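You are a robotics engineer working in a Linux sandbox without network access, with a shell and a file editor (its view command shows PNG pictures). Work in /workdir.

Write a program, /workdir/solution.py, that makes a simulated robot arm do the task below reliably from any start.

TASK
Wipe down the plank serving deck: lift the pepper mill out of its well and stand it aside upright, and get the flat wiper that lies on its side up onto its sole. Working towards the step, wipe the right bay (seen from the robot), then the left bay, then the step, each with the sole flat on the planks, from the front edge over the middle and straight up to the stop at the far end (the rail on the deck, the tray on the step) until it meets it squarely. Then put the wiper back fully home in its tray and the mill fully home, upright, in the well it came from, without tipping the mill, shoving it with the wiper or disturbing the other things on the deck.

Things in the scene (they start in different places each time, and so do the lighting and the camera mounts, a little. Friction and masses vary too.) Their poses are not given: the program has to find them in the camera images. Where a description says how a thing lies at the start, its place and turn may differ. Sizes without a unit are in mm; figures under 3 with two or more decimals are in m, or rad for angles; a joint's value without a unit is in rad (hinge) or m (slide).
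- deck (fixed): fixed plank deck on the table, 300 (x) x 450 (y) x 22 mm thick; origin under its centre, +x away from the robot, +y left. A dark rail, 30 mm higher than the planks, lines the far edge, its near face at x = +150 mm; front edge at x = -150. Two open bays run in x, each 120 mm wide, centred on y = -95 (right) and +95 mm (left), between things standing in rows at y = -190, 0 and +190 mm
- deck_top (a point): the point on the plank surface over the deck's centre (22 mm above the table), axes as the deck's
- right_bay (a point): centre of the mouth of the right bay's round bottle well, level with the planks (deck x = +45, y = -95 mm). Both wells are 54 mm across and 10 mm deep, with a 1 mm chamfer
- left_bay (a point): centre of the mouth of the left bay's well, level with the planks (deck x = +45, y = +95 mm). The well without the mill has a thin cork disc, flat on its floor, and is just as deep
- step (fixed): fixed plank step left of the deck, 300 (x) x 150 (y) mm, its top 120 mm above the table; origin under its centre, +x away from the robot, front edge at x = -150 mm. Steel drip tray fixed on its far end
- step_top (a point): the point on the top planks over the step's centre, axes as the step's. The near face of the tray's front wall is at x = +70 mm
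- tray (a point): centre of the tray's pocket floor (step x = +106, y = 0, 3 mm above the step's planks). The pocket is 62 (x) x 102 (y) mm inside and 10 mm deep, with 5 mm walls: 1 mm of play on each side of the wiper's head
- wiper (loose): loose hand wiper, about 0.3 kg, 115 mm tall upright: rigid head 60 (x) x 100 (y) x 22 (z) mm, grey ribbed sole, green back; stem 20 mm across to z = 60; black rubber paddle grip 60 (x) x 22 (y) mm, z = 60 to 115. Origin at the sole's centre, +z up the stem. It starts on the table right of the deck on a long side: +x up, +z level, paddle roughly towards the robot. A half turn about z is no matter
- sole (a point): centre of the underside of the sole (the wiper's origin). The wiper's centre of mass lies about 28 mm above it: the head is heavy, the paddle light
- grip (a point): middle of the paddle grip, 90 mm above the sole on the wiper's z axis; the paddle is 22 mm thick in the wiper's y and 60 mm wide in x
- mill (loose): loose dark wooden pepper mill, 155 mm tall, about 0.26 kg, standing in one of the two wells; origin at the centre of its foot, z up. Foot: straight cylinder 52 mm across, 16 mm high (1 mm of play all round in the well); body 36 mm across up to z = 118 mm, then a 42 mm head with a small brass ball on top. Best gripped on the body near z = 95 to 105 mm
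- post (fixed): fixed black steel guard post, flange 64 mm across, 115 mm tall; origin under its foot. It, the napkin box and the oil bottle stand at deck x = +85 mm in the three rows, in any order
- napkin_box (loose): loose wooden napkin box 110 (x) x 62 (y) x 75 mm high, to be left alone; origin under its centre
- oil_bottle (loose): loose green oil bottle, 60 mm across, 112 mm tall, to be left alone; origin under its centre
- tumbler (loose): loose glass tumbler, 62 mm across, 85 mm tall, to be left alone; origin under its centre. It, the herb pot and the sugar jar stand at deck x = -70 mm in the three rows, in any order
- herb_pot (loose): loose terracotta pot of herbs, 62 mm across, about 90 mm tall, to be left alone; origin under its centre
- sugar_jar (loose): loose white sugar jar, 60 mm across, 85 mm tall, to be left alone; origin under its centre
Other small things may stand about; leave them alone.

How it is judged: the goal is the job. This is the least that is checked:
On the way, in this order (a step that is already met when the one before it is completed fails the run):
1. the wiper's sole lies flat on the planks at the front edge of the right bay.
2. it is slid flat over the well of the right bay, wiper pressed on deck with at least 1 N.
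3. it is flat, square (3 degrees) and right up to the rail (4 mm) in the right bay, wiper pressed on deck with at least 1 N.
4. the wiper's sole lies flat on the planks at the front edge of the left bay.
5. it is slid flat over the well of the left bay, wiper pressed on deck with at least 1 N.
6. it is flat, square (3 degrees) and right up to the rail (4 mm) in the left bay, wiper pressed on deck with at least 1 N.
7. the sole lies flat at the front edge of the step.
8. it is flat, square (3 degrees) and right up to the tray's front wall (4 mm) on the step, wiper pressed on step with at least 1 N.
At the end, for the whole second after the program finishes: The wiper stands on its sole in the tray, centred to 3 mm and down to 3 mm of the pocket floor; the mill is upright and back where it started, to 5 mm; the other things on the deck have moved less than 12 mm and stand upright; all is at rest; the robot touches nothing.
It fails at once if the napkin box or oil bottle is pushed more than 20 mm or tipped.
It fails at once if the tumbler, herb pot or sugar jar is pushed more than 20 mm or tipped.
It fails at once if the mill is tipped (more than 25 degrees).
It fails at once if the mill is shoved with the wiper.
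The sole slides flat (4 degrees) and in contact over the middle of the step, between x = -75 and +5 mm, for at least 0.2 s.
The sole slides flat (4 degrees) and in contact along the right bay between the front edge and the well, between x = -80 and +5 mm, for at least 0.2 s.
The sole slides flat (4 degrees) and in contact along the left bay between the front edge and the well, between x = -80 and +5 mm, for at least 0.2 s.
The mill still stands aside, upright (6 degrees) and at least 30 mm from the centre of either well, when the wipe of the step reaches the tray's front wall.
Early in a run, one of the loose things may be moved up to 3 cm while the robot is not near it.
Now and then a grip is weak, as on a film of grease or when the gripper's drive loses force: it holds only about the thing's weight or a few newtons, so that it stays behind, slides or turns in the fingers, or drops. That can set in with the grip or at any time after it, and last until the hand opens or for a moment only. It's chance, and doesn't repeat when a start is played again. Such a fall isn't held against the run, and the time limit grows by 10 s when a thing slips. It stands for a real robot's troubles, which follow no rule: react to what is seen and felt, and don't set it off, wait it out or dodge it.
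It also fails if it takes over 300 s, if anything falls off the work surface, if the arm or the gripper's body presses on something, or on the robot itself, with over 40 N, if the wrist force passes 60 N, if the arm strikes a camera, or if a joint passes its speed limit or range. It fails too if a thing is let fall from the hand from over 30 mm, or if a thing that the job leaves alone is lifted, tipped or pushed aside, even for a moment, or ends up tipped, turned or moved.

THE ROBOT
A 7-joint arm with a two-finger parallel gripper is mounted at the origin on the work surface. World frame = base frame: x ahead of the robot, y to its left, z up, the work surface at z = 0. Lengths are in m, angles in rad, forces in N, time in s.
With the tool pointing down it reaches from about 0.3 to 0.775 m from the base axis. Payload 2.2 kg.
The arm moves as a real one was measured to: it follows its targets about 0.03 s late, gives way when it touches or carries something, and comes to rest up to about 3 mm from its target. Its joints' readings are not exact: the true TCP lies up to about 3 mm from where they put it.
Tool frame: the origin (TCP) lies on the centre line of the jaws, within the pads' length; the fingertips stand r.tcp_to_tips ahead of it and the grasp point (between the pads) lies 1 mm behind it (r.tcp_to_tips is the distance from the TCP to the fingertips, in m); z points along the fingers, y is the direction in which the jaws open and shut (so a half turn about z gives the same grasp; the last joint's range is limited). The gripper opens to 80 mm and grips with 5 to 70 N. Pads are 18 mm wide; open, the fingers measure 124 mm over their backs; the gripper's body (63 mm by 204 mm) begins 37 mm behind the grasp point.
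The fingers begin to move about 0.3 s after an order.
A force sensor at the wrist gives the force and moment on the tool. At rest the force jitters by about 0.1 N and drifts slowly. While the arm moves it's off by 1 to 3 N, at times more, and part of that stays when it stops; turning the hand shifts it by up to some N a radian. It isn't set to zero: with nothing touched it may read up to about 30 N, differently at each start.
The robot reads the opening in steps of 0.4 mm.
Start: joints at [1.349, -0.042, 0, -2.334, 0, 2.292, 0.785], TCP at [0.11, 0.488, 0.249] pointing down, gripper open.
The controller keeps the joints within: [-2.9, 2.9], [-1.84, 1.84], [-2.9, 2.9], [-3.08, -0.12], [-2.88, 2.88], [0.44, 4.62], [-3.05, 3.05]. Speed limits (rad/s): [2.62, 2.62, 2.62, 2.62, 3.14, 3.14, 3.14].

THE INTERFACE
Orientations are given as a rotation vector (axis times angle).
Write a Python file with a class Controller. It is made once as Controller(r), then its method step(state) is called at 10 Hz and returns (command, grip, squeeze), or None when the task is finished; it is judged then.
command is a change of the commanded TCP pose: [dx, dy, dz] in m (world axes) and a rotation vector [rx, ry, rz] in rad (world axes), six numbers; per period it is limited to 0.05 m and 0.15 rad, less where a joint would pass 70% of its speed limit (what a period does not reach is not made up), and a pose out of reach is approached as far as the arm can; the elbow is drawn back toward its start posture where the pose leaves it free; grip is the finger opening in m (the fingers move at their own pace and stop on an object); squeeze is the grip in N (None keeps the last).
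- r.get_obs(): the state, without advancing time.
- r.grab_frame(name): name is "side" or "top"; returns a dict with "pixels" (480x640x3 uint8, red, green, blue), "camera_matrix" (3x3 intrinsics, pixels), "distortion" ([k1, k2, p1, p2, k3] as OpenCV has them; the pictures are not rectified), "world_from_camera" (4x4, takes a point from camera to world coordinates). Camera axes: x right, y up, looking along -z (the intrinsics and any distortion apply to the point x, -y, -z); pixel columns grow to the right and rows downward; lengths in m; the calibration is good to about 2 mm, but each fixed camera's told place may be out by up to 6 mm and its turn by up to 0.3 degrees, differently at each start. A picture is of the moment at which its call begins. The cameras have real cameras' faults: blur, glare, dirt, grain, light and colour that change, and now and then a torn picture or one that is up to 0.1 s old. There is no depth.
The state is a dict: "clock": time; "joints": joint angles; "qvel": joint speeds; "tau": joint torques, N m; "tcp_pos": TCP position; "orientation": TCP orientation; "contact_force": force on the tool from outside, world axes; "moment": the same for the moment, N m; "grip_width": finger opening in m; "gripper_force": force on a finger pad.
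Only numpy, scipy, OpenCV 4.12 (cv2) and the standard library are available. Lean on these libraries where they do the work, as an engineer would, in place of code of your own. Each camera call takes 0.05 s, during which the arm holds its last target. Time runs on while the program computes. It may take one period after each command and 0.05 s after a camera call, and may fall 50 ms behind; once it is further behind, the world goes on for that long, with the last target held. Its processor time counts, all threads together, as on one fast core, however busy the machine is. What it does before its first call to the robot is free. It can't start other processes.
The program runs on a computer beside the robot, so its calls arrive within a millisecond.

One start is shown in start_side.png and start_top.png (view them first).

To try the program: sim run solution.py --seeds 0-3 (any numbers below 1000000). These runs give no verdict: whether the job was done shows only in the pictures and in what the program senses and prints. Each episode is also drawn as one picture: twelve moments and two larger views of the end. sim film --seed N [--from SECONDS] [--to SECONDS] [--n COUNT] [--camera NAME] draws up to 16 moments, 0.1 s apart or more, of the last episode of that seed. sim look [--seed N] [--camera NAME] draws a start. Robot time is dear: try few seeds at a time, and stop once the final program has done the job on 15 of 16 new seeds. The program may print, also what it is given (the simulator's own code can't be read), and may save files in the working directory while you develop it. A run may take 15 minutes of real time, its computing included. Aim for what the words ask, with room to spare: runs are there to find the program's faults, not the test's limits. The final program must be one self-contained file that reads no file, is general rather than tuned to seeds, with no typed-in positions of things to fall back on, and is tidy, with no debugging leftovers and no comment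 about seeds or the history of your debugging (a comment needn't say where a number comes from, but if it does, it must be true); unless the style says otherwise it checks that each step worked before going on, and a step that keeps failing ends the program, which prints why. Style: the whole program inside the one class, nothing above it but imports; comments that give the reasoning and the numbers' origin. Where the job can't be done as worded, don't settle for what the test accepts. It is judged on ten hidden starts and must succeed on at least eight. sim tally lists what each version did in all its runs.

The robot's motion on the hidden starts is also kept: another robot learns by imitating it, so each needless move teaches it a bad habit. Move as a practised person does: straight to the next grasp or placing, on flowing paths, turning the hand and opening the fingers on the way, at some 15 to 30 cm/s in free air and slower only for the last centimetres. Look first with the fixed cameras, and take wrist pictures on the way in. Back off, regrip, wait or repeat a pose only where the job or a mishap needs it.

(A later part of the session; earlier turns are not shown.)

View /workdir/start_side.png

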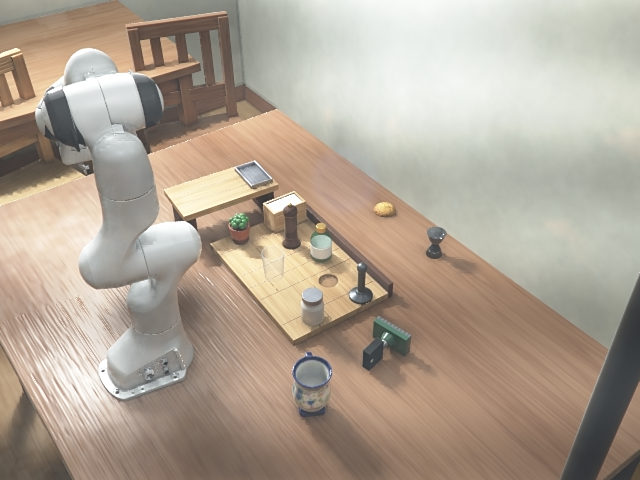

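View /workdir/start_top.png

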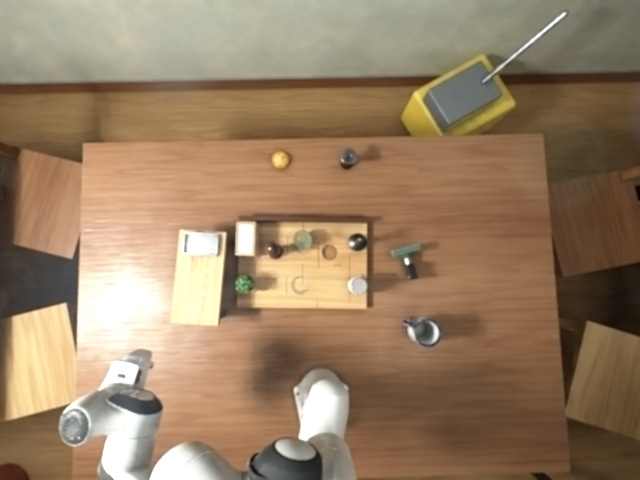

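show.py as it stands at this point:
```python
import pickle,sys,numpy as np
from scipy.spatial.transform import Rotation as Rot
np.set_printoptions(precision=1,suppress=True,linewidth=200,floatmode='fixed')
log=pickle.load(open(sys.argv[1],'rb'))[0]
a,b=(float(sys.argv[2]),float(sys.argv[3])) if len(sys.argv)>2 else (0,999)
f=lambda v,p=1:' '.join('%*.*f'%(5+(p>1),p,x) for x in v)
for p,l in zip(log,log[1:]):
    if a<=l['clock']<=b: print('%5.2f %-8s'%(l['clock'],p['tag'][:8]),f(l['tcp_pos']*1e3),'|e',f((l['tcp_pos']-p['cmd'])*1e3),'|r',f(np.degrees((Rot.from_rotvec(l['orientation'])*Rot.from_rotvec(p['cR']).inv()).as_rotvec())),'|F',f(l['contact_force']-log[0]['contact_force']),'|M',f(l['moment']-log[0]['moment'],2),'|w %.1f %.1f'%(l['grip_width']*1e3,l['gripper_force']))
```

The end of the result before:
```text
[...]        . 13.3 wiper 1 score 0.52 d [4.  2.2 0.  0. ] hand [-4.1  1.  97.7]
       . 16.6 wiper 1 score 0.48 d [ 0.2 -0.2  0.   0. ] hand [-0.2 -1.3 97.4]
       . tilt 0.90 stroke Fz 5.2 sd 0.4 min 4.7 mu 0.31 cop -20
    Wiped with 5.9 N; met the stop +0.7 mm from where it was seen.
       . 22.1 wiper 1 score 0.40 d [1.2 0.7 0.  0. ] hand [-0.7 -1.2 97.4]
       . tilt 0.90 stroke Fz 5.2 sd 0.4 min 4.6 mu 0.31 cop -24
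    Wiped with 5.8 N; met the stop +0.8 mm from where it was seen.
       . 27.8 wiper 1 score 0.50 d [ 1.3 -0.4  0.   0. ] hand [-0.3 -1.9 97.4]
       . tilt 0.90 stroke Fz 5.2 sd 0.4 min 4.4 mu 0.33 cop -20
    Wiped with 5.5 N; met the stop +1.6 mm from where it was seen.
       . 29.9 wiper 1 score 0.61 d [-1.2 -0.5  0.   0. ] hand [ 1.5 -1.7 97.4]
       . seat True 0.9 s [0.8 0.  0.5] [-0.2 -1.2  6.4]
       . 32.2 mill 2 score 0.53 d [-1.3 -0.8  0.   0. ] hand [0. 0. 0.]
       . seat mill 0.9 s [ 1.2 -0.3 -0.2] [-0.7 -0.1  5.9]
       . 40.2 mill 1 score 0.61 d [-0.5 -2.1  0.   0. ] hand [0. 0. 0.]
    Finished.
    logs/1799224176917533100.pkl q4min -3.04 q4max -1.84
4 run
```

```bash
cd /workdir && python3 show.py logs/1799224197016576710.pkl 11.0 12.9; echo; python3 show.py logs/1799224188928382148.pkl 3.9 9.0;  python3 show.py logs/1799224188928382148.pkl 13.3 20.5; python3 show.py logs/1799224188928382148.pkl 43.2 51.5
```

```text
11.04 reach    473.4 -339.4  35.4 |e  -0.8   1.4   0.5 |r  -0.0   0.1  -0.1 |F   1.3   0.4  -0.4 |M   0.03  -0.04   0.04 |w 56.1 0.0
11.14 reach    473.5 -339.5  34.7 |e  -0.7   1.4   0.7 |r   0.0   0.1  -0.1 |F   1.3   0.6  -0.0 |M   0.04  -0.04   0.03 |w 56.1 0.0
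11.24 close    473.5 -339.5  34.6 |e  -0.7   1.4   0.6 |r   0.0   0.1   0.0 |F   1.3   0.3   0.1 |M   0.05  -0.04   0.03 |w 56.1 0.0
11.34 close    473.5 -339.6  34.6 |e  -0.7   1.3   0.6 |r   0.0   0.1  -0.0 |F   1.1   0.4   0.1 |M   0.04  -0.04   0.03 |w 49.8 0.0
11.44 close    473.6 -339.6  34.5 |e  -0.7   1.3   0.5 |r   0.0   0.1  -0.0 |F   1.0   0.5   0.1 |M   0.03  -0.04   0.03 |w 40.3 0.0
11.54 close    473.6 -339.6  34.5 |e  -0.6   1.3   0.5 |r   0.0   0.1  -0.0 |F   0.9   0.6   0.3 |M   0.05  -0.04   0.03 |w 30.4 0.0
11.64 close    473.5 -339.7  34.5 |e  -0.7   1.1   0.5 |r   0.0   0.1  -0.0 |F   1.4   0.3  -0.3 |M  -0.00  -0.06   0.02 |w 22.1 5.0
11.74 right_wi 473.9 -339.9  34.7 |e  -1.1   0.9  -1.5 |r  -0.0   0.0  -0.0 |F   0.5   0.9  -1.1 |M   0.06   0.08   0.04 |w 22.1 4.9
11.84 right_wi 476.1 -340.1  37.3 |e  -1.4   0.3  -4.7 |r  -0.1  -0.1  -0.0 |F   0.0   0.3  -1.6 |M   0.05   0.02   0.03 |w 22.1 5.0
11.94 right_wi 480.6 -339.4  46.0 |e  -1.5   0.3  -4.7 |r  -0.1  -0.2   0.0 |F   0.2   0.6  -1.9 |M   0.07   0.01   0.05 |w 22.1 5.0
12.04 right_wi 486.7 -338.5  58.1 |e  -2.4   0.1  -3.2 |r  -0.0  -0.3   0.0 |F   1.0   0.7   0.1 |M   0.07   0.02   0.05 |w 21.7 5.0
12.14 right_wi 495.6 -337.0  69.6 |e  -3.4   0.1  -2.7 |r  -0.1  -0.3   0.0 |F   0.9   0.2  -0.2 |M  -0.02  -0.03   0.05 |w 17.4 0.0
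12.24 release  500.6 -335.0  74.7 |e   5.0   2.0   5.1 |r   0.1  -0.1   0.0 |F   3.3   0.5   1.6 |M   0.11  -0.24   0.05 |w 2.8 0.0
12.34 release  495.3 -335.2  69.9 |e  -0.4   1.8   0.3 |r   0.2   0.2  -0.1 |F  -0.2   0.8  -1.1 |M   0.08   0.07   0.03 |w 0.4 0.0
12.44 release  494.0 -337.0  68.4 |e  -1.6   0.1  -1.2 |r  -0.0   0.1  -0.2 |F   0.2   0.2  -0.0 |M  -0.00   0.01   0.02 |w 0.4 0.0
12.54 release  495.9 -336.2  69.2 |e   0.2   0.8  -0.3 |r  -0.1  -0.1  -0.0 |F   1.1   0.4  -0.3 |M   0.05  -0.09   0.04 |w 6.7 0.0
12.64 release  496.1 -335.8  69.2 |e   0.5   1.2  -0.3 |r  -0.0  -0.1   0.0 |F   1.1   0.8  -0.1 |M   0.06  -0.04   0.04 |w 16.2 0.0
12.74 release  495.8 -336.3  69.2 |e   0.1   0.7  -0.3 |r  -0.1  -0.1  -0.0 |F   0.6   0.5  -0.5 |M   0.03  -0.04   0.04 |w 26.1 0.0
12.84 release  495.7 -336.5  69.2 |e   0.0   0.6  -0.4 |r  -0.0  -0.1  -0.0 |F   0.9   0.6  -0.3 |M   0.04  -0.04   0.03 |w 35.9 0.0

 3.92 reach    515.8   7.6 232.0 |e  -6.5   5.2   0.3 |r  -0.2  -0.3  -0.0 |F  -0.4  -0.1   0.0 |M   0.17  -0.02   0.06 |w 66.0 0.0
 4.03 reach    533.6 -13.4 230.8 |e  -6.6   5.2   1.1 |r  -0.2  -0.3  -0.1 |F   0.1   0.6  -0.3 |M   0.17  -0.03   0.07 |w 66.0 0.0
 4.12 reach    550.6 -33.9 227.1 |e  -6.3   4.4   2.9 |r  -0.3  -0.2  -0.2 |F  -0.1  -0.4   0.4 |M   0.15  -0.03   0.07 |w 66.0 0.0
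 4.22 reach    565.5 -52.1 218.1 |e  -5.5   2.7   4.6 |r  -0.3  -0.1  -0.2 |F   0.3  -0.3   1.5 |M   0.09  -0.06   0.08 |w 66.0 0.0
 4.33 reach    576.5 -64.7 203.5 |e  -4.2   1.5   5.1 |r  -0.2   0.2  -0.2 |F   0.4  -0.7   0.9 |M   0.10  -0.07   0.07 |w 66.0 0.0
 4.42 reach    583.7 -72.0 186.1 |e  -2.5   0.6   3.9 |r  -0.3   0.3  -0.1 |F   0.2  -0.1   0.9 |M   0.12  -0.07   0.07 |w 66.0 0.0
 4.53 reach    586.8 -75.1 169.8 |e  -1.9   0.5   2.4 |r  -0.3   0.3  -0.1 |F  -0.0  -0.4   0.0 |M   0.12  -0.04   0.05 |w 66.0 0.0
 4.62 reach    588.1 -76.1 157.5 |e  -1.6   0.6   1.9 |r  -0.2   0.2  -0.1 |F   0.5   0.1  -0.4 |M   0.13  -0.03   0.05 |w 66.0 0.0
 4.72 reach    588.7 -76.4 148.9 |e  -1.2   0.6   1.4 |r  -0.2   0.2  -0.1 |F   0.1  -0.3   0.0 |M   0.16  -0.02   0.07 |w 66.0 0.0
 4.83 reach    589.0 -76.3 143.3 |e  -0.8   0.7   1.0 |r  -0.1   0.2  -0.1 |F   0.1  -0.6  -0.2 |M   0.15  -0.01   0.06 |w 66.0 0.0
 4.92 reach    589.3 -76.0 140.4 |e  -0.5   1.0   0.3 |r   0.0   0.1  -0.1 |F   0.1  -0.5  -0.2 |M   0.15  -0.02   0.06 |w 66.0 0.0
 5.03 reach    589.5 -76.1 139.4 |e  -0.4   0.9   0.4 |r   0.1   0.1   0.0 |F   0.4  -0.3  -0.1 |M   0.15  -0.02   0.09 |w 66.0 0.0
 5.12 close    589.5 -76.3 138.9 |e  -0.4   0.7  -0.1 |r   0.1   0.1  -0.0 |F   0.4  -0.6   0.1 |M   0.14  -0.01   0.07 |w 66.0 0.0
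 5.22 close    589.6 -76.3 138.4 |e  -0.3   0.7  -0.6 |r   0.1   0.1  -0.0 |F   0.4  -0.4   0.1 |M   0.15  -0.02   0.07 |w 59.6 0.0
 5.33 close    589.7 -76.2 138.1 |e  -0.2   0.8  -0.9 |r   0.1   0.1  -0.0 |F   0.4  -0.4   0.2 |M   0.14  -0.02   0.06 |w 50.2 0.0
 5.42 close    589.7 -76.2 138.3 |e  -0.2   0.7  -0.7 |r   0.1   0.1  -0.0 |F   0.3  -0.8   0.3 |M   0.03  -0.03   0.10 |w 40.3 0.2
 5.53 close    589.8 -76.7 138.5 |e  -0.1   0.2  -0.5 |r   0.0   0.1  -0.0 |F   0.0  -0.7   0.0 |M   0.08  -0.02   0.07 |w 35.2 39.9
 5.62 move     589.8 -76.7 138.6 |e  -0.1   0.3  -1.5 |r   0.0   0.1  -0.0 |F   0.2  -0.6  -1.7 |M   0.05  -0.03   0.06 |w 35.2 39.9
 5.72 move     590.1 -76.3 139.7 |e   0.2   0.6  -4.9 |r   0.0   0.0  -0.0 |F   0.5  -0.2  -4.0 |M   0.16  -0.04   0.06 |w 35.2 39.9
 5.83 move     590.3 -76.1 146.4 |e   0.5   0.8  -8.3 |r  -0.0  -0.1  -0.0 |F  -0.5  -0.6  -4.0 |M   0.16  -0.04   0.08 |w 35.2 39.9
 5.92 move     589.8 -76.0 161.2 |e   1.0   0.7  -8.0 |r   0.0  -0.1  -0.0 |F  -0.3  -0.2  -3.7 |M   0.15  -0.07   0.07 |w 35.2 39.9
 6.03 move     587.5 -75.8 178.9 |e   3.2   0.4  -4.4 |r   0.1  -0.1  -0.0 |F   1.0  -0.3  -3.0 |M   0.12  -0.14   0.06 |w 35.2 39.9
 6.12 move     579.9 -75.2 191.1 |e   6.1   0.2  -1.3 |r   0.2   0.1  -0.0 |F   1.5  -0.7  -2.9 |M   0.13  -0.19   0.06 |w 35.2 39.9
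 6.22 move     564.5 -74.0 194.9 |e   7.3   0.1  -1.1 |r   0.2   0.4  -0.0 |F   0.6  -0.4  -3.3 |M   0.14  -0.11   0.06 |w 35.2 39.9
 6.33 move     544.4 -72.4 194.7 |e   7.6   0.0  -1.8 |r   0.2   0.5  -0.0 |F   0.8  -1.7  -3.1 |M   0.12  -0.10   0.06 |w 35.2 39.9
 6.42 move     522.5 -70.6 194.5 |e   7.1   0.1  -2.1 |r   0.2   0.5  -0.0 |F  -0.2  -0.6  -3.3 |M   0.14  -0.06   0.06 |w 35.2 39.9
 6.53 move     500.5 -68.8 194.8 |e   6.6   0.2  -1.7 |r   0.2   0.5  -0.0 |F  -0.1   0.6  -2.5 |M   0.14  -0.04   0.07 |w 35.2 39.9
 6.62 move     479.1 -67.1 195.0 |e   6.7   0.2  -1.5 |r   0.2   0.5  -0.0 |F   1.1  -0.4  -3.2 |M   0.14  -0.04   0.08 |w 35.2 39.9
 6.72 move     457.7 -65.4 194.8 |e   6.7   0.2  -1.7 |r   0.2   0.5  -0.0 |F   0.8   0.2  -3.5 |M   0.13  -0.05   0.05 |w 35.2 39.9
 6.83 move     436.2 -64.1 194.7 |e   6.6   0.9  -1.8 |r   0.2   0.5  -0.0 |F   0.2  -0.3  -3.4 |M   0.16  -0.05   0.06 |w 35.2 39.9
 6.92 move     414.7 -65.0 194.9 |e   6.3   2.1  -1.6 |r   0.2   0.5  -0.0 |F  -0.3  -0.1  -2.9 |M   0.19  -0.04   0.07 |w 35.2 39.9
 7.03 move     393.8 -69.4 195.0 |e   6.0   3.2  -1.5 |r   0.2   0.5  -0.2 |F   1.2   0.4  -3.4 |M   0.17  -0.04   0.05 |w 35.2 39.9
 7.12 move     373.6 -76.6 195.1 |e   5.8   3.7  -1.5 |r   0.1   0.4  -0.2 |F  -0.1   0.0  -2.1 |M   0.18  -0.03   0.05 |w 35.2 39.9
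 7.22 move     354.1 -85.5 195.0 |e   6.2   3.2  -1.5 |r   0.1   0.3  -0.2 |F   0.4  -0.3  -4.0 |M   0.11  -0.06   0.06 |w 35.2 39.9
 7.33 move     334.8 -93.9 194.5 |e   5.4   2.8  -1.3 |r   0.2   0.2  -0.2 |F   0.2  -0.8  -3.5 |M   0.10  -0.02   0.06 |w 35.2 39.9
 7.42 move     317.6 -100.5 192.6 |e   3.2   2.6   0.7 |r   0.2   0.2  -0.2 |F  -0.3  -0.9  -2.1 |M   0.09  -0.01   0.07 |w 35.2 39.9
 7.53 move     305.2 -104.8 186.4 |e  -0.2   2.1   3.7 |r   0.2   0.4  -0.2 |F  -0.6  -1.3  -2.0 |M   0.08   0.07   0.06 |w 35.2 39.9
 7.62 move     299.6 -106.4 174.9 |e  -2.2   2.1   5.3 |r   0.2   0.2  -0.2 |F  -0.5  -0.8  -2.6 |M   0.11   0.04   0.05 |w 35.2 39.9
 7.72 move     298.3 -106.7 160.1 |e  -2.8   2.0   3.9 |r   0.1   0.3  -0.2 |F  -0.2  -0.5  -3.4 |M   0.16   0.02   0.06 |w 35.2 39.9
 7.83 move     299.1 -107.6 147.0 |e  -2.0   1.1   1.3 |r  -0.0   0.4  -0.1 |F  -0.0  -1.1  -3.8 |M   0.12  -0.04   0.06 |w 35.2 39.9
 7.92 move     299.9 -107.9 138.9 |e  -1.2   0.8   0.4 |r  -0.1   0.4  -0.1 |F   0.1  -0.6  -4.0 |M   0.13  -0.06   0.06 |w 35.2 39.9
 8.03 move     299.8 -107.9 134.6 |e  -1.3   0.9   0.6 |r  -0.1   0.3  -0.1 |F   0.2  -0.6  -2.9 |M   0.15  -0.05   0.07 |w 35.2 39.9
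 8.12 touch    299.9 -107.9 132.1 |e  -2.0   1.0   0.3 |r  -0.1   0.3  -0.1 |F   0.3  -0.5  -2.9 |M   0.15  -0.02   0.04 |w 35.2 39.9
 8.22 touch    300.3 -107.9 130.2 |e  -2.3   1.2   0.5 |r  -0.1   0.2  -0.1 |F  -0.0  -0.4  -3.0 |M   0.14  -0.03   0.06 |w 35.2 39.9
 8.32 touch    301.0 -108.1 128.0 |e  -2.1   1.3   0.5 |r  -0.1   0.2  -0.1 |F  -0.1  -0.5  -2.9 |M   0.16  -0.04   0.08 |w 35.2 39.9
 8.43 touch    302.3 -108.7 126.6 |e  -1.0   0.9   1.3 |r  -0.1   0.1  -0.1 |F  -0.0  -0.5   0.5 |M   0.18   0.03   0.09 |w 35.2 39.9
 8.53 touch    303.1 -109.0 126.5 |e   0.2   0.4   3.4 |r  -0.1   0.0  -0.1 |F  -2.2  -0.4   9.9 |M   0.44   0.60   0.08 |w 35.2 39.9
 8.62 release  303.2 -109.0 126.6 |e   0.1  -0.0   0.1 |r  -0.1  -0.0  -0.1 |F  -1.1  -0.2   3.0 |M   0.36   0.37   0.10 |w 35.2 39.9
 8.72 release  302.9 -108.9 126.6 |e  -0.2   0.1   0.1 |r  -0.1   0.1  -0.1 |F  -1.0  -0.7   1.9 |M   0.16   0.27   0.09 |w 35.2 39.9
 8.82 release  302.9 -108.9 126.6 |e  -0.2   0.1   0.1 |r  -0.1   0.1  -0.1 |F  -1.0  -1.0   2.0 |M   0.16   0.28   0.10 |w 35.2 39.9
 8.93 release  302.9 -108.9 126.6 |e  -0.2   0.1   0.1 |r  -0.1   0.1  -0.1 |F   0.2  -0.4  -0.2 |M   0.13  -0.04   0.06 |w 41.5 0.0
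13.38 right_wi 613.2 -325.6 100.4 |e  -3.6   1.9   0.1 |r   0.0  -0.1   0.0 |F   0.0  -0.3  -0.4 |M   0.19   0.07   0.06 |w 22.1 5.0
13.47 right_wi 621.1 -325.5  98.7 |e  -2.1   1.8   0.0 |r   0.1  -0.1   0.0 |F   0.7   0.2  -0.4 |M   0.26   0.01   0.06 |w 22.1 5.0
13.57 right_wi 625.1 -325.6  97.6 |e  -0.4   1.7  -0.4 |r   0.1  -0.1   0.0 |F   0.4   0.2  -0.6 |M   0.28  -0.02   0.06 |w 22.1 5.0
13.68 right_wi 625.6 -326.1  97.6 |e   0.1   1.1  -0.4 |r  -0.0  -0.1   0.0 |F   0.1  -0.6   0.1 |M   0.12  -0.01   0.07 |w 26.1 0.0
13.78 close    625.4 -326.6  97.6 |e  -0.1   0.7  -0.4 |r  -0.0  -0.1  -0.0 |F   0.1  -0.4  -0.1 |M   0.12  -0.02   0.06 |w 26.9 0.0
13.88 close    625.3 -326.5  97.5 |e  -0.1   0.8  -0.5 |r  -0.0  -0.1   0.0 |F   0.0  -0.5  -0.4 |M   0.13  -0.01   0.07 |w 26.9 0.0
13.97 close    625.4 -326.4  97.4 |e  -0.1   0.9  -0.6 |r  -0.0  -0.1   0.0 |F   0.0  -0.4  -0.4 |M   0.15  -0.01   0.06 |w 26.9 0.0
14.07 close    625.5 -326.2  97.4 |e  -0.0   1.1  -0.6 |r  -0.0  -0.1   0.0 |F   0.4  -0.4  -1.1 |M   0.17  -0.12   0.06 |w 21.3 70.1
14.22 move     625.5 -326.2  97.5 |e   0.0   1.0  -1.7 |r   0.0   0.1   0.0 |F   0.2  -0.2  -2.2 |M   0.12  -0.04   0.07 |w 21.3 70.0
14.32 move     625.7 -326.5  98.9 |e   0.3   0.7  -4.7 |r   0.1   0.2   0.0 |F   0.2  -0.5  -3.4 |M   0.13  -0.01   0.07 |w 21.3 70.0
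14.43 move     626.4 -327.1 106.4 |e   1.1   0.0  -7.3 |r  -0.1  -0.0   0.0 |F  -0.0  -0.8  -4.0 |M   0.10  -0.04   0.07 |w 21.3 70.0
14.53 move     626.5 -327.1 121.7 |e   1.4  -0.1  -8.6 |r  -0.1  -0.1   0.0 |F  -0.0  -0.5  -3.6 |M   0.13   0.01   0.06 |w 21.3 70.0
14.62 move     626.2 -326.7 143.9 |e   1.4   0.1  -8.7 |r  -0.1  -0.2   0.0 |F   0.3  -0.0  -3.4 |M   0.11  -0.02   0.07 |w 21.3 70.0
14.72 move     625.1 -325.7 170.1 |e   1.5  -0.4  -8.4 |r  -0.0  -0.2   0.1 |F  -0.0  -0.2  -3.3 |M   0.10  -0.02   0.07 |w 21.3 70.0
14.82 move     622.8 -322.9 197.0 |e   2.8  -2.1  -7.0 |r   0.0  -0.2   0.1 |F  -0.1  -1.1  -1.9 |M   0.07  -0.07   0.06 |w 21.3 70.0
14.93 move     617.2 -316.0 220.9 |e   4.7  -4.5  -4.7 |r   0.2  -0.1   0.1 |F   0.9  -1.5  -1.2 |M  -0.01  -0.09   0.06 |w 21.3 70.0
15.03 move     607.2 -302.5 238.3 |e   6.5  -5.9  -2.5 |r   0.3  -0.0   0.1 |F   1.1  -0.4  -1.3 |M  -0.02  -0.12   0.06 |w 21.3 70.0
15.12 move     592.7 -283.1 248.4 |e   7.0  -5.5  -0.5 |r   0.4   0.3   0.1 |F   1.6   0.0  -1.7 |M   0.10  -0.02   0.05 |w 21.3 70.0
15.22 move     576.4 -261.7 252.2 |e   7.2  -5.2   0.3 |r   0.4   0.4   0.1 |F  -0.6  -0.1  -1.4 |M   0.11  -0.05   0.05 |w 21.3 70.0
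15.32 move     558.9 -240.0 251.9 |e   6.7  -4.9  -0.4 |r   0.4   0.4   0.1 |F   0.3  -1.3  -2.8 |M   0.13  -0.01   0.07 |w 21.3 70.0
15.43 move     541.7 -218.5 251.0 |e   6.4  -4.9  -1.4 |r   0.4   0.4   0.1 |F   0.3  -0.4  -3.0 |M   0.12  -0.01   0.06 |w 21.3 70.0
15.53 move     524.8 -197.0 251.1 |e   6.5  -4.8  -1.3 |r   0.4   0.4   0.1 |F   1.2   0.5  -2.5 |M   0.12  -0.03   0.06 |w 21.3 70.0
15.62 move     507.7 -175.4 251.5 |e   6.3  -4.6  -0.9 |r   0.4   0.4   0.1 |F   1.3  -0.3  -3.1 |M   0.12   0.00   0.07 |w 21.3 70.0
15.72 move     490.5 -153.9 251.4 |e   6.1  -4.6  -1.0 |r   0.3   0.4   0.1 |F   0.6  -0.6  -2.4 |M   0.13  -0.01   0.08 |w 21.3 70.0
15.82 move     473.4 -132.7 250.8 |e   5.8  -4.8  -0.5 |r   0.2   0.5   0.2 |F   0.9  -0.3  -2.1 |M   0.14  -0.02   0.06 |w 21.3 70.0
15.93 move     456.5 -111.9 248.1 |e   5.1  -4.4   1.4 |r   0.0   0.5   0.2 |F  -0.2  -1.0  -1.8 |M   0.16   0.00   0.07 |w 21.3 70.0
16.02 move     440.9 -92.7 240.3 |e   3.3  -2.8   3.9 |r   0.0   0.5   0.2 |F   0.8   0.5  -2.3 |M   0.21   0.03   0.07 |w 21.3 70.0
16.12 move     428.5 -78.2 225.2 |e   1.0  -1.0   5.5 |r  -0.0   0.5   0.2 |F   0.1   0.4  -1.6 |M   0.24   0.05   0.07 |w 21.3 70.0
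16.23 move     420.3 -69.6 205.4 |e  -1.6   0.3   5.8 |r  -0.0   0.5   0.1 |F  -0.1   0.5  -3.1 |M   0.22   0.09   0.07 |w 21.3 70.0
16.32 move     416.8 -66.1 184.7 |e  -2.7   0.9   4.8 |r   0.1   0.4   0.0 |F  -0.6   0.2  -2.9 |M   0.19   0.08   0.06 |w 21.3 70.0
16.43 move     416.9 -65.3 165.7 |e  -2.1   1.0   2.9 |r   0.2   0.4  -0.0 |F  -0.3  -1.1  -2.7 |M   0.11   0.03   0.08 |w 21.3 70.0
16.52 move     417.6 -65.1 150.7 |e  -1.3   1.1   1.8 |r   0.2   0.3  -0.0 |F   0.9  -0.8  -3.1 |M   0.13  -0.01   0.07 |w 21.3 70.0
16.62 move     417.7 -65.2 139.8 |e  -1.2   1.0   1.3 |r   0.2   0.3  -0.0 |F   0.6  -0.5  -3.3 |M   0.13   0.02   0.06 |w 21.3 70.0
16.73 move     417.7 -65.3 132.0 |e  -1.3   0.9   0.7 |r   0.2   0.3  -0.0 |F   0.3  -0.4  -2.9 |M   0.14   0.02   0.06 |w 21.3 70.0
16.82 move     417.8 -65.3 127.0 |e  -1.1   0.9   0.1 |r   0.2   0.2  -0.0 |F  -0.3  -0.4  -2.9 |M   0.14  -0.00   0.07 |w 21.3 70.0
16.93 touch    418.0 -65.4 124.4 |e  -1.5   1.3  -0.4 |r   0.2   0.2  -0.0 |F   0.3  -0.4  -2.6 |M   0.14   0.01   0.06 |w 21.3 70.0
17.02 touch    418.2 -66.0 122.9 |e  -1.9   1.1   0.4 |r   0.1   0.2  -0.0 |F   0.2  -0.4  -2.7 |M   0.14   0.02   0.07 |w 21.3 70.0
17.12 touch    418.6 -66.3 120.9 |e  -1.9   1.0   0.6 |r   0.1   0.2  -0.0 |F  -0.1  -0.7  -2.4 |M   0.14   0.00   0.07 |w 21.3 70.0
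17.23 touch    419.7 -66.4 119.0 |e  -1.0   1.0   0.8 |r   0.1   0.1  -0.0 |F   0.6  -0.5   0.9 |M   0.15  -0.06   0.06 |w 21.3 70.0
17.32 touch    420.3 -66.5 118.8 |e  -0.4   0.9   2.9 |r   0.1   0.0  -0.0 |F  -1.9  -0.3   5.2 |M   0.19   0.38   0.05 |w 21.3 70.0
17.48 move     420.5 -66.5 118.6 |e  -1.3   0.9   1.4 |r   0.1  -0.0  -0.0 |F  -1.7   0.0   2.5 |M   0.21   0.31   0.05 |w 21.3 70.0
17.57 move     422.6 -66.7 118.6 |e  -3.7   1.1   1.5 |r   0.1  -0.1  -0.0 |F  -2.1  -0.3   1.2 |M   0.15   0.35   0.06 |w 21.3 70.0
17.68 move     430.1 -67.1 118.6 |e  -5.6   1.3   1.5 |r   0.1  -0.2  -0.0 |F  -1.5  -0.3  -0.8 |M   0.17   0.26   0.04 |w 21.3 70.0
17.77 move     442.9 -67.9 118.6 |e  -6.3   1.5   1.5 |r   0.1  -0.3  -0.0 |F  -1.8  -0.3   2.2 |M   0.15   0.31   0.04 |w 21.3 70.0
17.88 move     458.7 -69.1 118.6 |e  -6.0   1.4   1.5 |r   0.1  -0.3  -0.0 |F  -2.5   0.8   4.4 |M   0.17   0.45   0.06 |w 21.3 70.0
17.98 move     474.6 -70.3 118.6 |e  -5.5   1.3   1.5 |r   0.1  -0.3  -0.0 |F  -1.9  -0.4   3.4 |M   0.17   0.33   0.07 |w 21.3 70.0
18.07 move     490.0 -71.4 118.6 |e  -5.7   1.4   1.5 |r   0.1  -0.3  -0.0 |F  -0.9  -0.9   1.6 |M   0.15   0.25   0.07 |w 21.3 70.0
18.18 move     505.3 -72.4 118.6 |e  -5.9   1.4   1.5 |r   0.1  -0.3  -0.0 |F  -0.4  -0.7   0.9 |M   0.17   0.25   0.05 |w 21.3 70.0
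18.27 move     520.9 -73.5 118.7 |e  -5.9   1.4   1.5 |r   0.1  -0.3  -0.0 |F  -1.7  -0.5   1.7 |M   0.17   0.26   0.08 |w 21.3 70.0
18.38 move     536.4 -74.6 118.7 |e  -5.9   1.4   1.5 |r   0.2  -0.3  -0.0 |F  -1.5  -0.0   3.4 |M   0.15   0.38   0.07 |w 21.3 70.0
18.48 move     551.9 -75.7 118.7 |e  -6.0   1.4   1.5 |r   0.2  -0.3  -0.0 |F  -1.3   0.1   2.5 |M   0.14   0.31   0.06 |w 21.3 70.0
18.57 move     567.4 -76.8 118.7 |e  -6.0   1.5   1.5 |r   0.2  -0.3  -0.0 |F  -0.9  -0.7   1.7 |M   0.15   0.23   0.07 |w 21.3 70.0
18.68 move     582.8 -77.9 118.7 |e  -6.1   1.5   1.5 |r   0.2  -0.3  -0.0 |F  -1.1  -0.4   2.3 |M   0.14   0.27   0.07 |w 21.3 70.0
18.77 move     598.3 -79.0 118.8 |e  -6.1   1.5   1.5 |r   0.2  -0.3  -0.0 |F  -1.5   0.0   2.3 |M   0.15   0.30   0.06 |w 21.3 70.0
18.88 move     613.6 -80.1 118.8 |e  -5.8   1.4   1.5 |r   0.2  -0.3   0.0 |F  -1.2  -0.1   1.8 |M   0.14   0.26   0.07 |w 21.3 70.0
18.98 move     627.6 -81.2 118.8 |e  -5.0   1.3   1.5 |r   0.2  -0.2   0.0 |F  -0.6   0.2   2.7 |M   0.16   0.24   0.06 |w 21.3 70.0
19.07 move     639.2 -82.1 118.9 |e  -3.8   1.2   1.5 |r   0.2  -0.2   0.0 |F  -0.4  -1.0   2.5 |M   0.17   0.23   0.07 |w 21.3 70.0
19.18 move     647.5 -82.7 118.9 |e  -2.5   1.0   1.5 |r   0.2  -0.2   0.0 |F  -0.5  -0.3   2.8 |M   0.19   0.23   0.07 |w 21.3 70.0
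19.27 move     652.7 -83.2 118.9 |e  -1.8   0.9   1.5 |r   0.1  -0.1   0.0 |F  -0.6  -0.2   2.5 |M   0.22   0.22   0.07 |w 21.3 70.0
19.38 touch    655.4 -83.6 118.9 |e  -1.2   1.1   1.5 |r   0.1  -0.1   0.0 |F  -1.0   0.1   2.8 |M   0.26   0.25   0.07 |w 21.3 70.0
19.48 touch    657.0 -84.0 118.9 |e  -1.7   1.1   1.5 |r   0.1  -0.1   0.0 |F  -0.8   0.2   2.6 |M   0.30   0.25   0.08 |w 21.3 70.0
19.57 touch    659.1 -84.6 118.9 |e  -1.8   0.9   1.5 |r   0.0  -0.1   0.0 |F  -1.0  -0.0   2.4 |M   0.27   0.26   0.08 |w 21.3 70.0
19.68 touch    661.4 -84.9 118.9 |e  -1.7   0.7   1.5 |r   0.0  -0.1   0.0 |F  -1.2  -0.3   2.4 |M   0.25   0.24   0.08 |w 21.3 70.0
19.77 touch    663.6 -85.1 118.9 |e  -1.7   0.6   1.6 |r  -0.0  -0.1   0.0 |F  -1.9  -0.2   3.8 |M   0.28   0.47   0.03 |w 21.3 70.0
19.88 touch    665.1 -85.1 119.1 |e  -2.4   0.8   1.8 |r   0.0   0.1  -0.0 |F  -2.8  -0.1   3.7 |M   0.26   0.67  -0.02 |w 21.3 70.0
19.98 touch    667.2 -85.2 119.3 |e  -2.6   0.8   2.0 |r   0.0   0.1  -0.0 |F  -3.0   0.1   3.9 |M   0.28   0.65  -0.01 |w 21.3 70.0
20.07 touch    669.5 -85.4 119.5 |e  -2.4   0.8   2.1 |r   0.0   0.0  -0.0 |F  -2.7  -0.2   3.7 |M   0.25   0.62   0.00 |w 21.3 70.0
20.18 touch    671.8 -85.6 119.6 |e  -2.3   0.8   2.2 |r   0.0   0.0  -0.1 |F  -2.2  -0.1   4.0 |M   0.26   0.60  -0.00 |w 21.3 70.0
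20.27 touch    674.1 -85.8 119.6 |e  -2.2   0.8   2.2 |r  -0.0   0.0  -0.1 |F  -2.4  -0.1   4.0 |M   0.23   0.58  -0.01 |w 21.3 70.0
20.38 wipe     675.5 -85.9 119.6 |e  -0.8   0.7   2.2 |r  -0.0   0.0  -0.1 |F  -2.2  -0.1   4.7 |M   0.24   0.51   0.00 |w 21.3 70.0
20.48 release  675.5 -85.9 119.6 |e   0.0   0.1   0.1 |r  -0.0   0.0  -0.1 |F  -1.4  -0.9   1.7 |M   0.11   0.37   0.00 |w 21.3 70.0
43.23 reach    310.7 -95.8 192.8 |e  -0.2   3.3   6.8 |r   0.2   0.2  -0.3 |F   0.5  -1.6   0.6 |M   0.09   0.04   0.06 |w 66.0 0.0
43.33 reach    305.1 -102.8 175.6 |e  -1.3   2.6   6.0 |r   0.2   0.2  -0.2 |F  -0.9  -0.7   0.6 |M   0.10   0.02   0.05 |w 66.0 0.0
43.43 reach    303.4 -106.2 159.4 |e  -1.1   2.0   4.4 |r   0.1   0.3  -0.2 |F  -0.4   0.1  -0.3 |M   0.13  -0.01   0.06 |w 66.0 0.0
43.53 reach    302.7 -108.4 146.5 |e  -0.9   0.9   3.2 |r  -0.0   0.3  -0.1 |F   0.1  -0.5  -0.1 |M   0.11  -0.02   0.06 |w 66.0 0.0
43.63 reach    302.5 -109.1 137.5 |e  -0.9   0.5   2.2 |r  -0.1   0.2  -0.1 |F  -0.4  -0.0  -0.3 |M   0.14  -0.04   0.07 |w 66.0 0.0
43.73 reach    302.7 -108.9 131.9 |e  -0.7   0.7   1.6 |r  -0.2   0.2  -0.1 |F  -0.1  -0.6   0.0 |M   0.15  -0.02   0.08 |w 66.0 0.0
43.83 reach    302.9 -108.9 128.8 |e  -0.5   0.7   0.9 |r  -0.1   0.2  -0.1 |F   0.4  -0.7  -0.1 |M   0.15  -0.01   0.06 |w 66.0 0.0
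43.93 reach    303.0 -109.0 127.9 |e  -0.4   0.6   0.9 |r  -0.1   0.1  -0.1 |F  -0.0  -0.3  -0.1 |M   0.15  -0.03   0.07 |w 66.0 0.0
44.03 close    303.1 -109.1 127.9 |e  -0.4   0.5   0.9 |r  -0.1   0.1  -0.1 |F   0.4  -0.5  -0.2 |M   0.14  -0.04   0.07 |w 66.0 0.0
44.13 close    303.1 -109.1 127.9 |e  -0.4   0.5   0.9 |r  -0.1   0.1  -0.1 |F  -0.0  -0.5   0.2 |M   0.15  -0.02   0.07 |w 59.6 0.0
44.23 close    303.1 -109.1 127.9 |e  -0.4   0.5   0.9 |r  -0.1   0.1  -0.1 |F   0.2  -0.4   0.2 |M   0.15  -0.02   0.06 |w 50.2 0.0
44.33 close    303.1 -109.1 127.9 |e  -0.4   0.5   0.9 |r  -0.1   0.1  -0.1 |F   0.3  -0.6  -0.1 |M   0.15  -0.02   0.08 |w 40.3 0.0
44.43 close    303.1 -109.2 127.9 |e  -0.4   0.4   0.9 |r  -0.1   0.1  -0.1 |F  -0.1  -0.6   0.6 |M   0.13  -0.02   0.06 |w 35.2 40.0
44.53 move     303.1 -109.2 127.9 |e  -0.4   0.4  -0.3 |r  -0.1   0.1  -0.1 |F   0.1  -0.8   0.2 |M   0.13  -0.03   0.05 |w 35.2 40.0
44.63 move     303.0 -109.0 128.9 |e  -0.4   0.6  -3.9 |r  -0.1   0.1  -0.1 |F  -0.2  -0.4  -3.8 |M   0.12  -0.03   0.06 |w 35.2 40.0
44.73 move     303.2 -108.1 135.6 |e  -0.1   1.4  -7.4 |r   0.1   0.1   0.0 |F   0.0  -0.0  -4.3 |M   0.15  -0.02   0.06 |w 35.2 40.0
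44.83 move     304.0 -107.9 150.7 |e   0.8   1.6  -8.1 |r   0.2  -0.1   0.0 |F   1.3  -1.2  -2.8 |M   0.14  -0.07   0.06 |w 35.2 40.0
44.93 move     304.5 -108.1 169.9 |e  -0.4   0.6  -6.0 |r   0.2  -0.2  -0.0 |F   0.4  -0.9  -1.8 |M   0.07  -0.01   0.07 |w 35.2 40.0
45.03 move     307.1 -107.2 186.2 |e  -3.7  -1.2  -3.0 |r   0.0  -0.3   0.0 |F  -1.1  -1.0  -2.0 |M   0.06   0.06   0.07 |w 35.2 40.0
45.13 move     315.6 -103.4 195.4 |e  -7.4  -2.8  -0.4 |r  -0.0  -0.3   0.0 |F  -1.2  -1.2  -1.7 |M   0.02   0.13   0.06 |w 35.2 40.0
45.23 move     330.9 -95.3 198.3 |e  -9.2  -2.2   0.5 |r   0.0  -0.2   0.1 |F  -0.7  -0.5  -2.3 |M   0.11   0.07   0.06 |w 35.2 40.0
45.33 move     351.0 -86.3 197.7 |e  -8.7  -1.8  -0.2 |r  -0.1  -0.0   0.1 |F   0.8  -0.6  -3.1 |M   0.14   0.01   0.07 |w 35.2 40.0
45.43 move     372.3 -77.7 196.6 |e  -7.4  -1.7  -1.2 |r  -0.1   0.0   0.1 |F   0.9  -0.9  -2.9 |M   0.14  -0.07   0.07 |w 35.2 40.0
45.53 move     392.3 -70.2 196.7 |e  -7.9  -0.9  -1.2 |r  -0.1   0.0   0.1 |F  -0.5  -0.6  -2.6 |M   0.19   0.00   0.07 |w 35.2 40.0
45.63 move     412.9 -65.4 197.3 |e  -8.3   0.3  -0.6 |r  -0.1  -0.2  -0.0 |F   0.6  -0.2  -3.4 |M   0.21  -0.00   0.07 |w 35.2 40.0
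45.73 move     434.5 -64.2 197.0 |e  -8.3   1.1  -0.9 |r  -0.2  -0.2  -0.1 |F  -0.4   0.4  -3.5 |M   0.20  -0.01   0.06 |w 35.2 40.0
45.83 move     456.3 -65.6 196.4 |e  -8.1   1.2  -1.5 |r  -0.2  -0.2  -0.1 |F   0.0  -0.3  -2.9 |M   0.15  -0.02   0.06 |w 35.2 40.0
45.93 move     478.2 -67.4 196.5 |e  -7.8   1.2  -1.4 |r  -0.2  -0.2  -0.1 |F  -0.5  -0.2  -3.8 |M   0.15  -0.04   0.07 |w 35.2 40.0
46.03 move     499.7 -69.0 196.6 |e  -8.0   1.3  -1.3 |r  -0.2  -0.2  -0.1 |F   0.3   0.0  -2.8 |M   0.16  -0.01   0.07 |w 35.2 40.0
46.13 move     521.2 -70.8 196.5 |e  -8.2   1.2  -1.4 |r  -0.3  -0.2  -0.1 |F   0.1  -0.2  -2.8 |M   0.15  -0.02   0.06 |w 35.2 40.0
46.23 move     542.6 -72.5 196.2 |e  -7.8   1.2  -1.5 |r  -0.3  -0.2  -0.1 |F  -0.3   0.1  -2.5 |M   0.15  -0.04   0.07 |w 35.2 40.0
46.33 move     562.3 -74.1 195.0 |e  -6.3   1.1  -0.5 |r  -0.3  -0.2  -0.1 |F   0.9  -0.5  -2.2 |M   0.14  -0.11   0.06 |w 35.2 40.0
46.43 move     577.4 -75.2 190.3 |e  -3.9   1.0   1.2 |r  -0.2  -0.0  -0.1 |F   0.6  -0.1  -2.7 |M   0.13  -0.16   0.06 |w 35.2 40.0
46.53 move     585.1 -75.9 180.8 |e  -2.2   0.8   1.5 |r  -0.2   0.3  -0.1 |F   0.9  -0.9  -2.7 |M   0.14  -0.11   0.06 |w 35.2 40.0
46.63 move     587.7 -76.2 169.5 |e  -1.4   0.6   0.3 |r  -0.2   0.4  -0.1 |F   0.6   0.5  -3.8 |M   0.15  -0.06   0.05 |w 35.2 40.0
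46.73 move     588.3 -76.3 160.9 |e  -0.9   0.5  -1.1 |r  -0.2   0.3  -0.1 |F   0.6  -0.7  -3.4 |M   0.16  -0.06   0.06 |w 35.2 40.0
46.83 move     588.3 -76.2 156.2 |e  -1.0   0.7  -1.2 |r  -0.2   0.3  -0.1 |F   0.1  -0.6  -3.8 |M   0.15  -0.05   0.07 |w 35.2 40.0
46.93 touch    588.4 -76.1 154.3 |e  -1.4   0.9  -1.0 |r  -0.1   0.2  -0.1 |F  -0.0  -0.2  -3.3 |M   0.15  -0.04   0.07 |w 35.2 40.0
47.03 touch    588.6 -76.1 152.7 |e  -1.8   1.1  -0.3 |r  -0.0   0.2  -0.1 |F  -0.1  -0.4  -3.1 |M   0.15  -0.05   0.08 |w 35.2 40.0
47.13 touch    588.9 -76.2 150.3 |e  -1.9   1.3  -0.6 |r   0.1   0.2  -0.2 |F   0.3  -0.3  -3.4 |M   0.16  -0.03   0.06 |w 35.2 40.0
47.23 touch    590.1 -76.6 149.5 |e  -1.1   1.2   0.9 |r   0.1   0.1  -0.1 |F   0.2  -0.6   1.2 |M   0.22   0.11   0.06 |w 35.2 40.0
47.33 touch    590.4 -76.8 149.3 |e  -0.8   1.0   2.8 |r   0.1   0.1  -0.1 |F  -0.1  -0.5   4.3 |M   0.29   0.15   0.04 |w 35.2 40.0
47.43 move     590.6 -76.8 149.3 |e  -0.5   0.9   1.8 |r   0.1   0.0  -0.0 |F  -0.3  -0.6   3.2 |M   0.29   0.18   0.05 |w 35.2 40.0
47.53 move     590.8 -76.9 149.5 |e  -0.2   0.7  -2.2 |r   0.1   0.0  -0.0 |F  -0.2  -0.4  -1.3 |M   0.18   0.17   0.08 |w 35.2 40.0
47.63 move     590.9 -76.7 152.3 |e   0.1   0.6  -7.3 |r   0.0  -0.0  -0.0 |F   0.1  -0.3  -4.9 |M   0.14  -0.03   0.07 |w 35.2 40.0
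47.73 move     591.1 -76.3 162.2 |e   0.4   0.7  -6.8 |r   0.0  -0.1  -0.0 |F   0.3  -0.1  -3.7 |M   0.14  -0.06   0.06 |w 35.2 40.0
47.83 move     590.6 -75.9 174.3 |e   0.2   0.9  -2.6 |r   0.1  -0.1  -0.0 |F  -0.5  -0.3  -2.4 |M   0.14  -0.05   0.07 |w 35.2 40.0
47.93 move     589.9 -75.7 180.6 |e  -0.5   0.9  -1.0 |r   0.1  -0.0  -0.0 |F  -0.0  -0.4  -1.7 |M   0.14  -0.01   0.06 |w 35.2 40.0
48.03 move     589.7 -75.6 181.3 |e  -0.5   0.9  -2.4 |r   0.1   0.0  -0.0 |F  -0.0  -0.8  -3.2 |M   0.14  -0.00   0.06 |w 35.2 40.0
48.13 move     589.9 -75.6 181.4 |e  -0.4   0.9  -2.8 |r   0.1   0.0  -0.0 |F   0.1  -0.6  -3.1 |M   0.15  -0.03   0.07 |w 35.2 40.0
48.23 seat_mil 590.0 -75.6 181.6 |e  -0.3   0.9  -2.7 |r   0.1   0.0  -0.0 |F   0.3  -0.4  -3.1 |M   0.14  -0.03   0.07 |w 35.2 40.0
48.43 move     590.0 -75.6 181.6 |e  -0.2   0.8  -1.8 |r   0.1   0.0  -0.0 |F   0.3  -0.7  -3.2 |M   0.13  -0.03   0.07 |w 35.2 40.0
48.53 move     589.4 -75.3 180.5 |e  -0.7   1.1   0.9 |r   0.1   0.1  -0.0 |F  -0.3  -0.2  -2.5 |M   0.15  -0.05   0.07 |w 35.2 40.0
48.63 move     588.6 -75.5 175.4 |e  -1.3   1.2   2.4 |r   0.1   0.3  -0.0 |F  -0.0  -0.3  -2.3 |M   0.16  -0.01   0.07 |w 35.2 40.0
48.73 move     588.6 -76.1 166.4 |e  -1.2   1.2   1.1 |r   0.1   0.3  -0.1 |F   0.1   0.7  -2.4 |M   0.13  -0.03   0.06 |w 35.2 40.0
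48.83 move     588.6 -76.8 157.8 |e  -1.1   1.1  -1.3 |r   0.1   0.3  -0.1 |F   0.0  -0.5  -4.0 |M   0.14  -0.04   0.06 |w 35.2 40.0
48.93 move     588.8 -77.4 153.6 |e  -0.8   1.0  -1.7 |r   0.1   0.2  -0.1 |F   0.2  -0.3  -3.7 |M   0.15  -0.05   0.06 |w 35.2 40.0
49.03 touch    588.9 -77.7 152.3 |e  -1.2   1.2  -0.8 |r   0.1   0.2  -0.1 |F   0.5  -0.6  -3.2 |M   0.15  -0.04   0.07 |w 35.2 40.0
49.13 touch    588.9 -78.0 150.7 |e  -1.6   1.2  -0.1 |r   0.1   0.2  -0.1 |F   0.4  -0.5  -2.4 |M   0.15  -0.04   0.06 |w 35.2 40.0
49.23 touch    590.0 -78.3 149.3 |e  -1.1   1.2   0.6 |r   0.1   0.0  -0.1 |F   0.4  -0.1   0.5 |M   0.19   0.09   0.05 |w 35.2 40.0
49.33 touch    590.5 -78.3 149.0 |e  -0.5   1.1   2.6 |r   0.1   0.0  -0.1 |F   0.6  -0.2   4.4 |M   0.17   0.10   0.04 |w 35.2 40.0
49.43 move     590.6 -78.3 149.0 |e  -0.3   1.0   1.5 |r   0.1   0.0  -0.1 |F   0.2  -0.1   3.3 |M   0.14   0.14   0.04 |w 35.2 40.0
49.53 move     590.8 -78.3 149.2 |e  -0.3   0.7  -0.9 |r   0.1   0.0  -0.0 |F  -0.3  -0.4   0.3 |M   0.10   0.24   0.05 |w 35.2 40.0
49.63 move     590.9 -78.0 149.5 |e  -0.8   0.6  -3.3 |r   0.1   0.0  -0.0 |F   0.1  -0.4  -3.2 |M   0.14  -0.07   0.06 |w 35.2 40.0
49.73 move     591.9 -77.5 151.1 |e  -0.5   0.9  -3.6 |r   0.1  -0.0  -0.0 |F   0.3  -0.7  -3.3 |M   0.15  -0.05   0.06 |w 35.2 40.0
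49.83 move     592.4 -77.3 152.8 |e  -0.3   1.1  -2.1 |r   0.1  -0.0  -0.0 |F   0.1  -0.4  -2.9 |M   0.15  -0.04   0.07 |w 35.2 40.0
49.93 touch    592.3 -77.7 152.6 |e  -0.6   1.2  -0.1 |r   0.1   0.0  -0.0 |F   0.5  -0.7  -2.7 |M   0.15  -0.05   0.07 |w 35.2 40.0
50.03 touch    591.6 -78.3 150.3 |e  -1.5   1.0  -0.2 |r   0.1   0.2  -0.1 |F  -0.1  -0.7  -2.7 |M   0.13  -0.00   0.08 |w 35.2 40.0
50.13 touch    591.9 -78.5 147.4 |e  -2.0   0.9  -0.9 |r   0.1   0.2  -0.0 |F  -0.1  -0.3  -2.9 |M   0.14   0.01   0.07 |w 35.2 40.0
50.23 touch    592.2 -78.2 145.0 |e  -1.7   1.2  -1.1 |r   0.1   0.2  -0.0 |F   0.4  -0.0  -3.1 |M   0.18  -0.01   0.08 |w 35.2 40.0
50.33 touch    592.2 -78.2 143.1 |e  -1.6   1.2  -0.7 |r   0.1   0.2  -0.0 |F   0.3  -0.4  -2.6 |M   0.19   0.01   0.06 |w 35.2 40.0
50.43 touch    592.2 -78.3 141.2 |e  -1.6   1.1  -0.5 |r   0.1   0.2  -0.0 |F  -0.1  -0.7  -2.5 |M   0.20   0.03   0.07 |w 35.2 40.0
50.53 touch    592.6 -78.5 140.0 |e  -1.2   1.0   0.6 |r   0.1   0.2  -0.0 |F  -1.6  -0.5   1.4 |M   0.20   0.36   0.05 |w 35.2 40.0
50.63 touch    592.6 -78.5 139.9 |e  -1.2   1.0   2.7 |r   0.1   0.2  -0.0 |F  -1.4  -0.3   4.5 |M   0.25   0.43   0.06 |w 35.2 40.0
50.73 release  592.7 -78.4 140.0 |e   0.1   0.1   0.1 |r   0.1   0.1  -0.0 |F  -1.1  -1.0   1.6 |M   0.06   0.34   0.06 |w 35.2 40.0
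50.83 release  592.7 -78.2 140.0 |e   0.1   0.3   0.1 |r   0.1   0.1  -0.0 |F  -1.0  -1.2   1.4 |M   0.00   0.33   0.07 |w 35.2 40.0
50.93 release  592.7 -78.2 140.0 |e   0.0   0.3   0.1 |r   0.1   0.1  -0.0 |F  -0.9  -1.1   1.8 |M   0.03   0.35   0.06 |w 35.2 40.0
51.03 release  592.6 -77.9 139.9 |e   0.0   0.5  -0.0 |r   0.1   0.1  -0.0 |F   0.3  -0.6  -0.0 |M   0.13  -0.02   0.06 |w 41.5 0.0
51.13 release  592.8 -77.5 139.9 |e   0.1   1.0  -0.0 |r   0.1   0.1  -0.0 |F   0.4  -0.3   0.3 |M   0.15  -0.04   0.07 |w 51.0 0.0
51.23 move     592.8 -77.6 140.0 |e   0.1   0.9  -1.1 |r   0.1   0.1  -0.0 |F   0.1  -0.4  -0.1 |M   0.15  -0.02   0.08 |w 60.8 0.0
51.33 move     593.4 -77.9 142.2 |e   0.7   0.6  -3.5 |r   0.1  -0.1  -0.0 |F   0.5  -0.4  -0.5 |M   0.14  -0.04   0.07 |w 65.6 0.0
51.43 move     593.5 -77.9 149.8 |e   0.9   0.6  -5.6 |r   0.0  -0.2  -0.0 |F   0.3  -0.8  -0.9 |M   0.15  -0.03   0.06 |w 66.0 0.0
```

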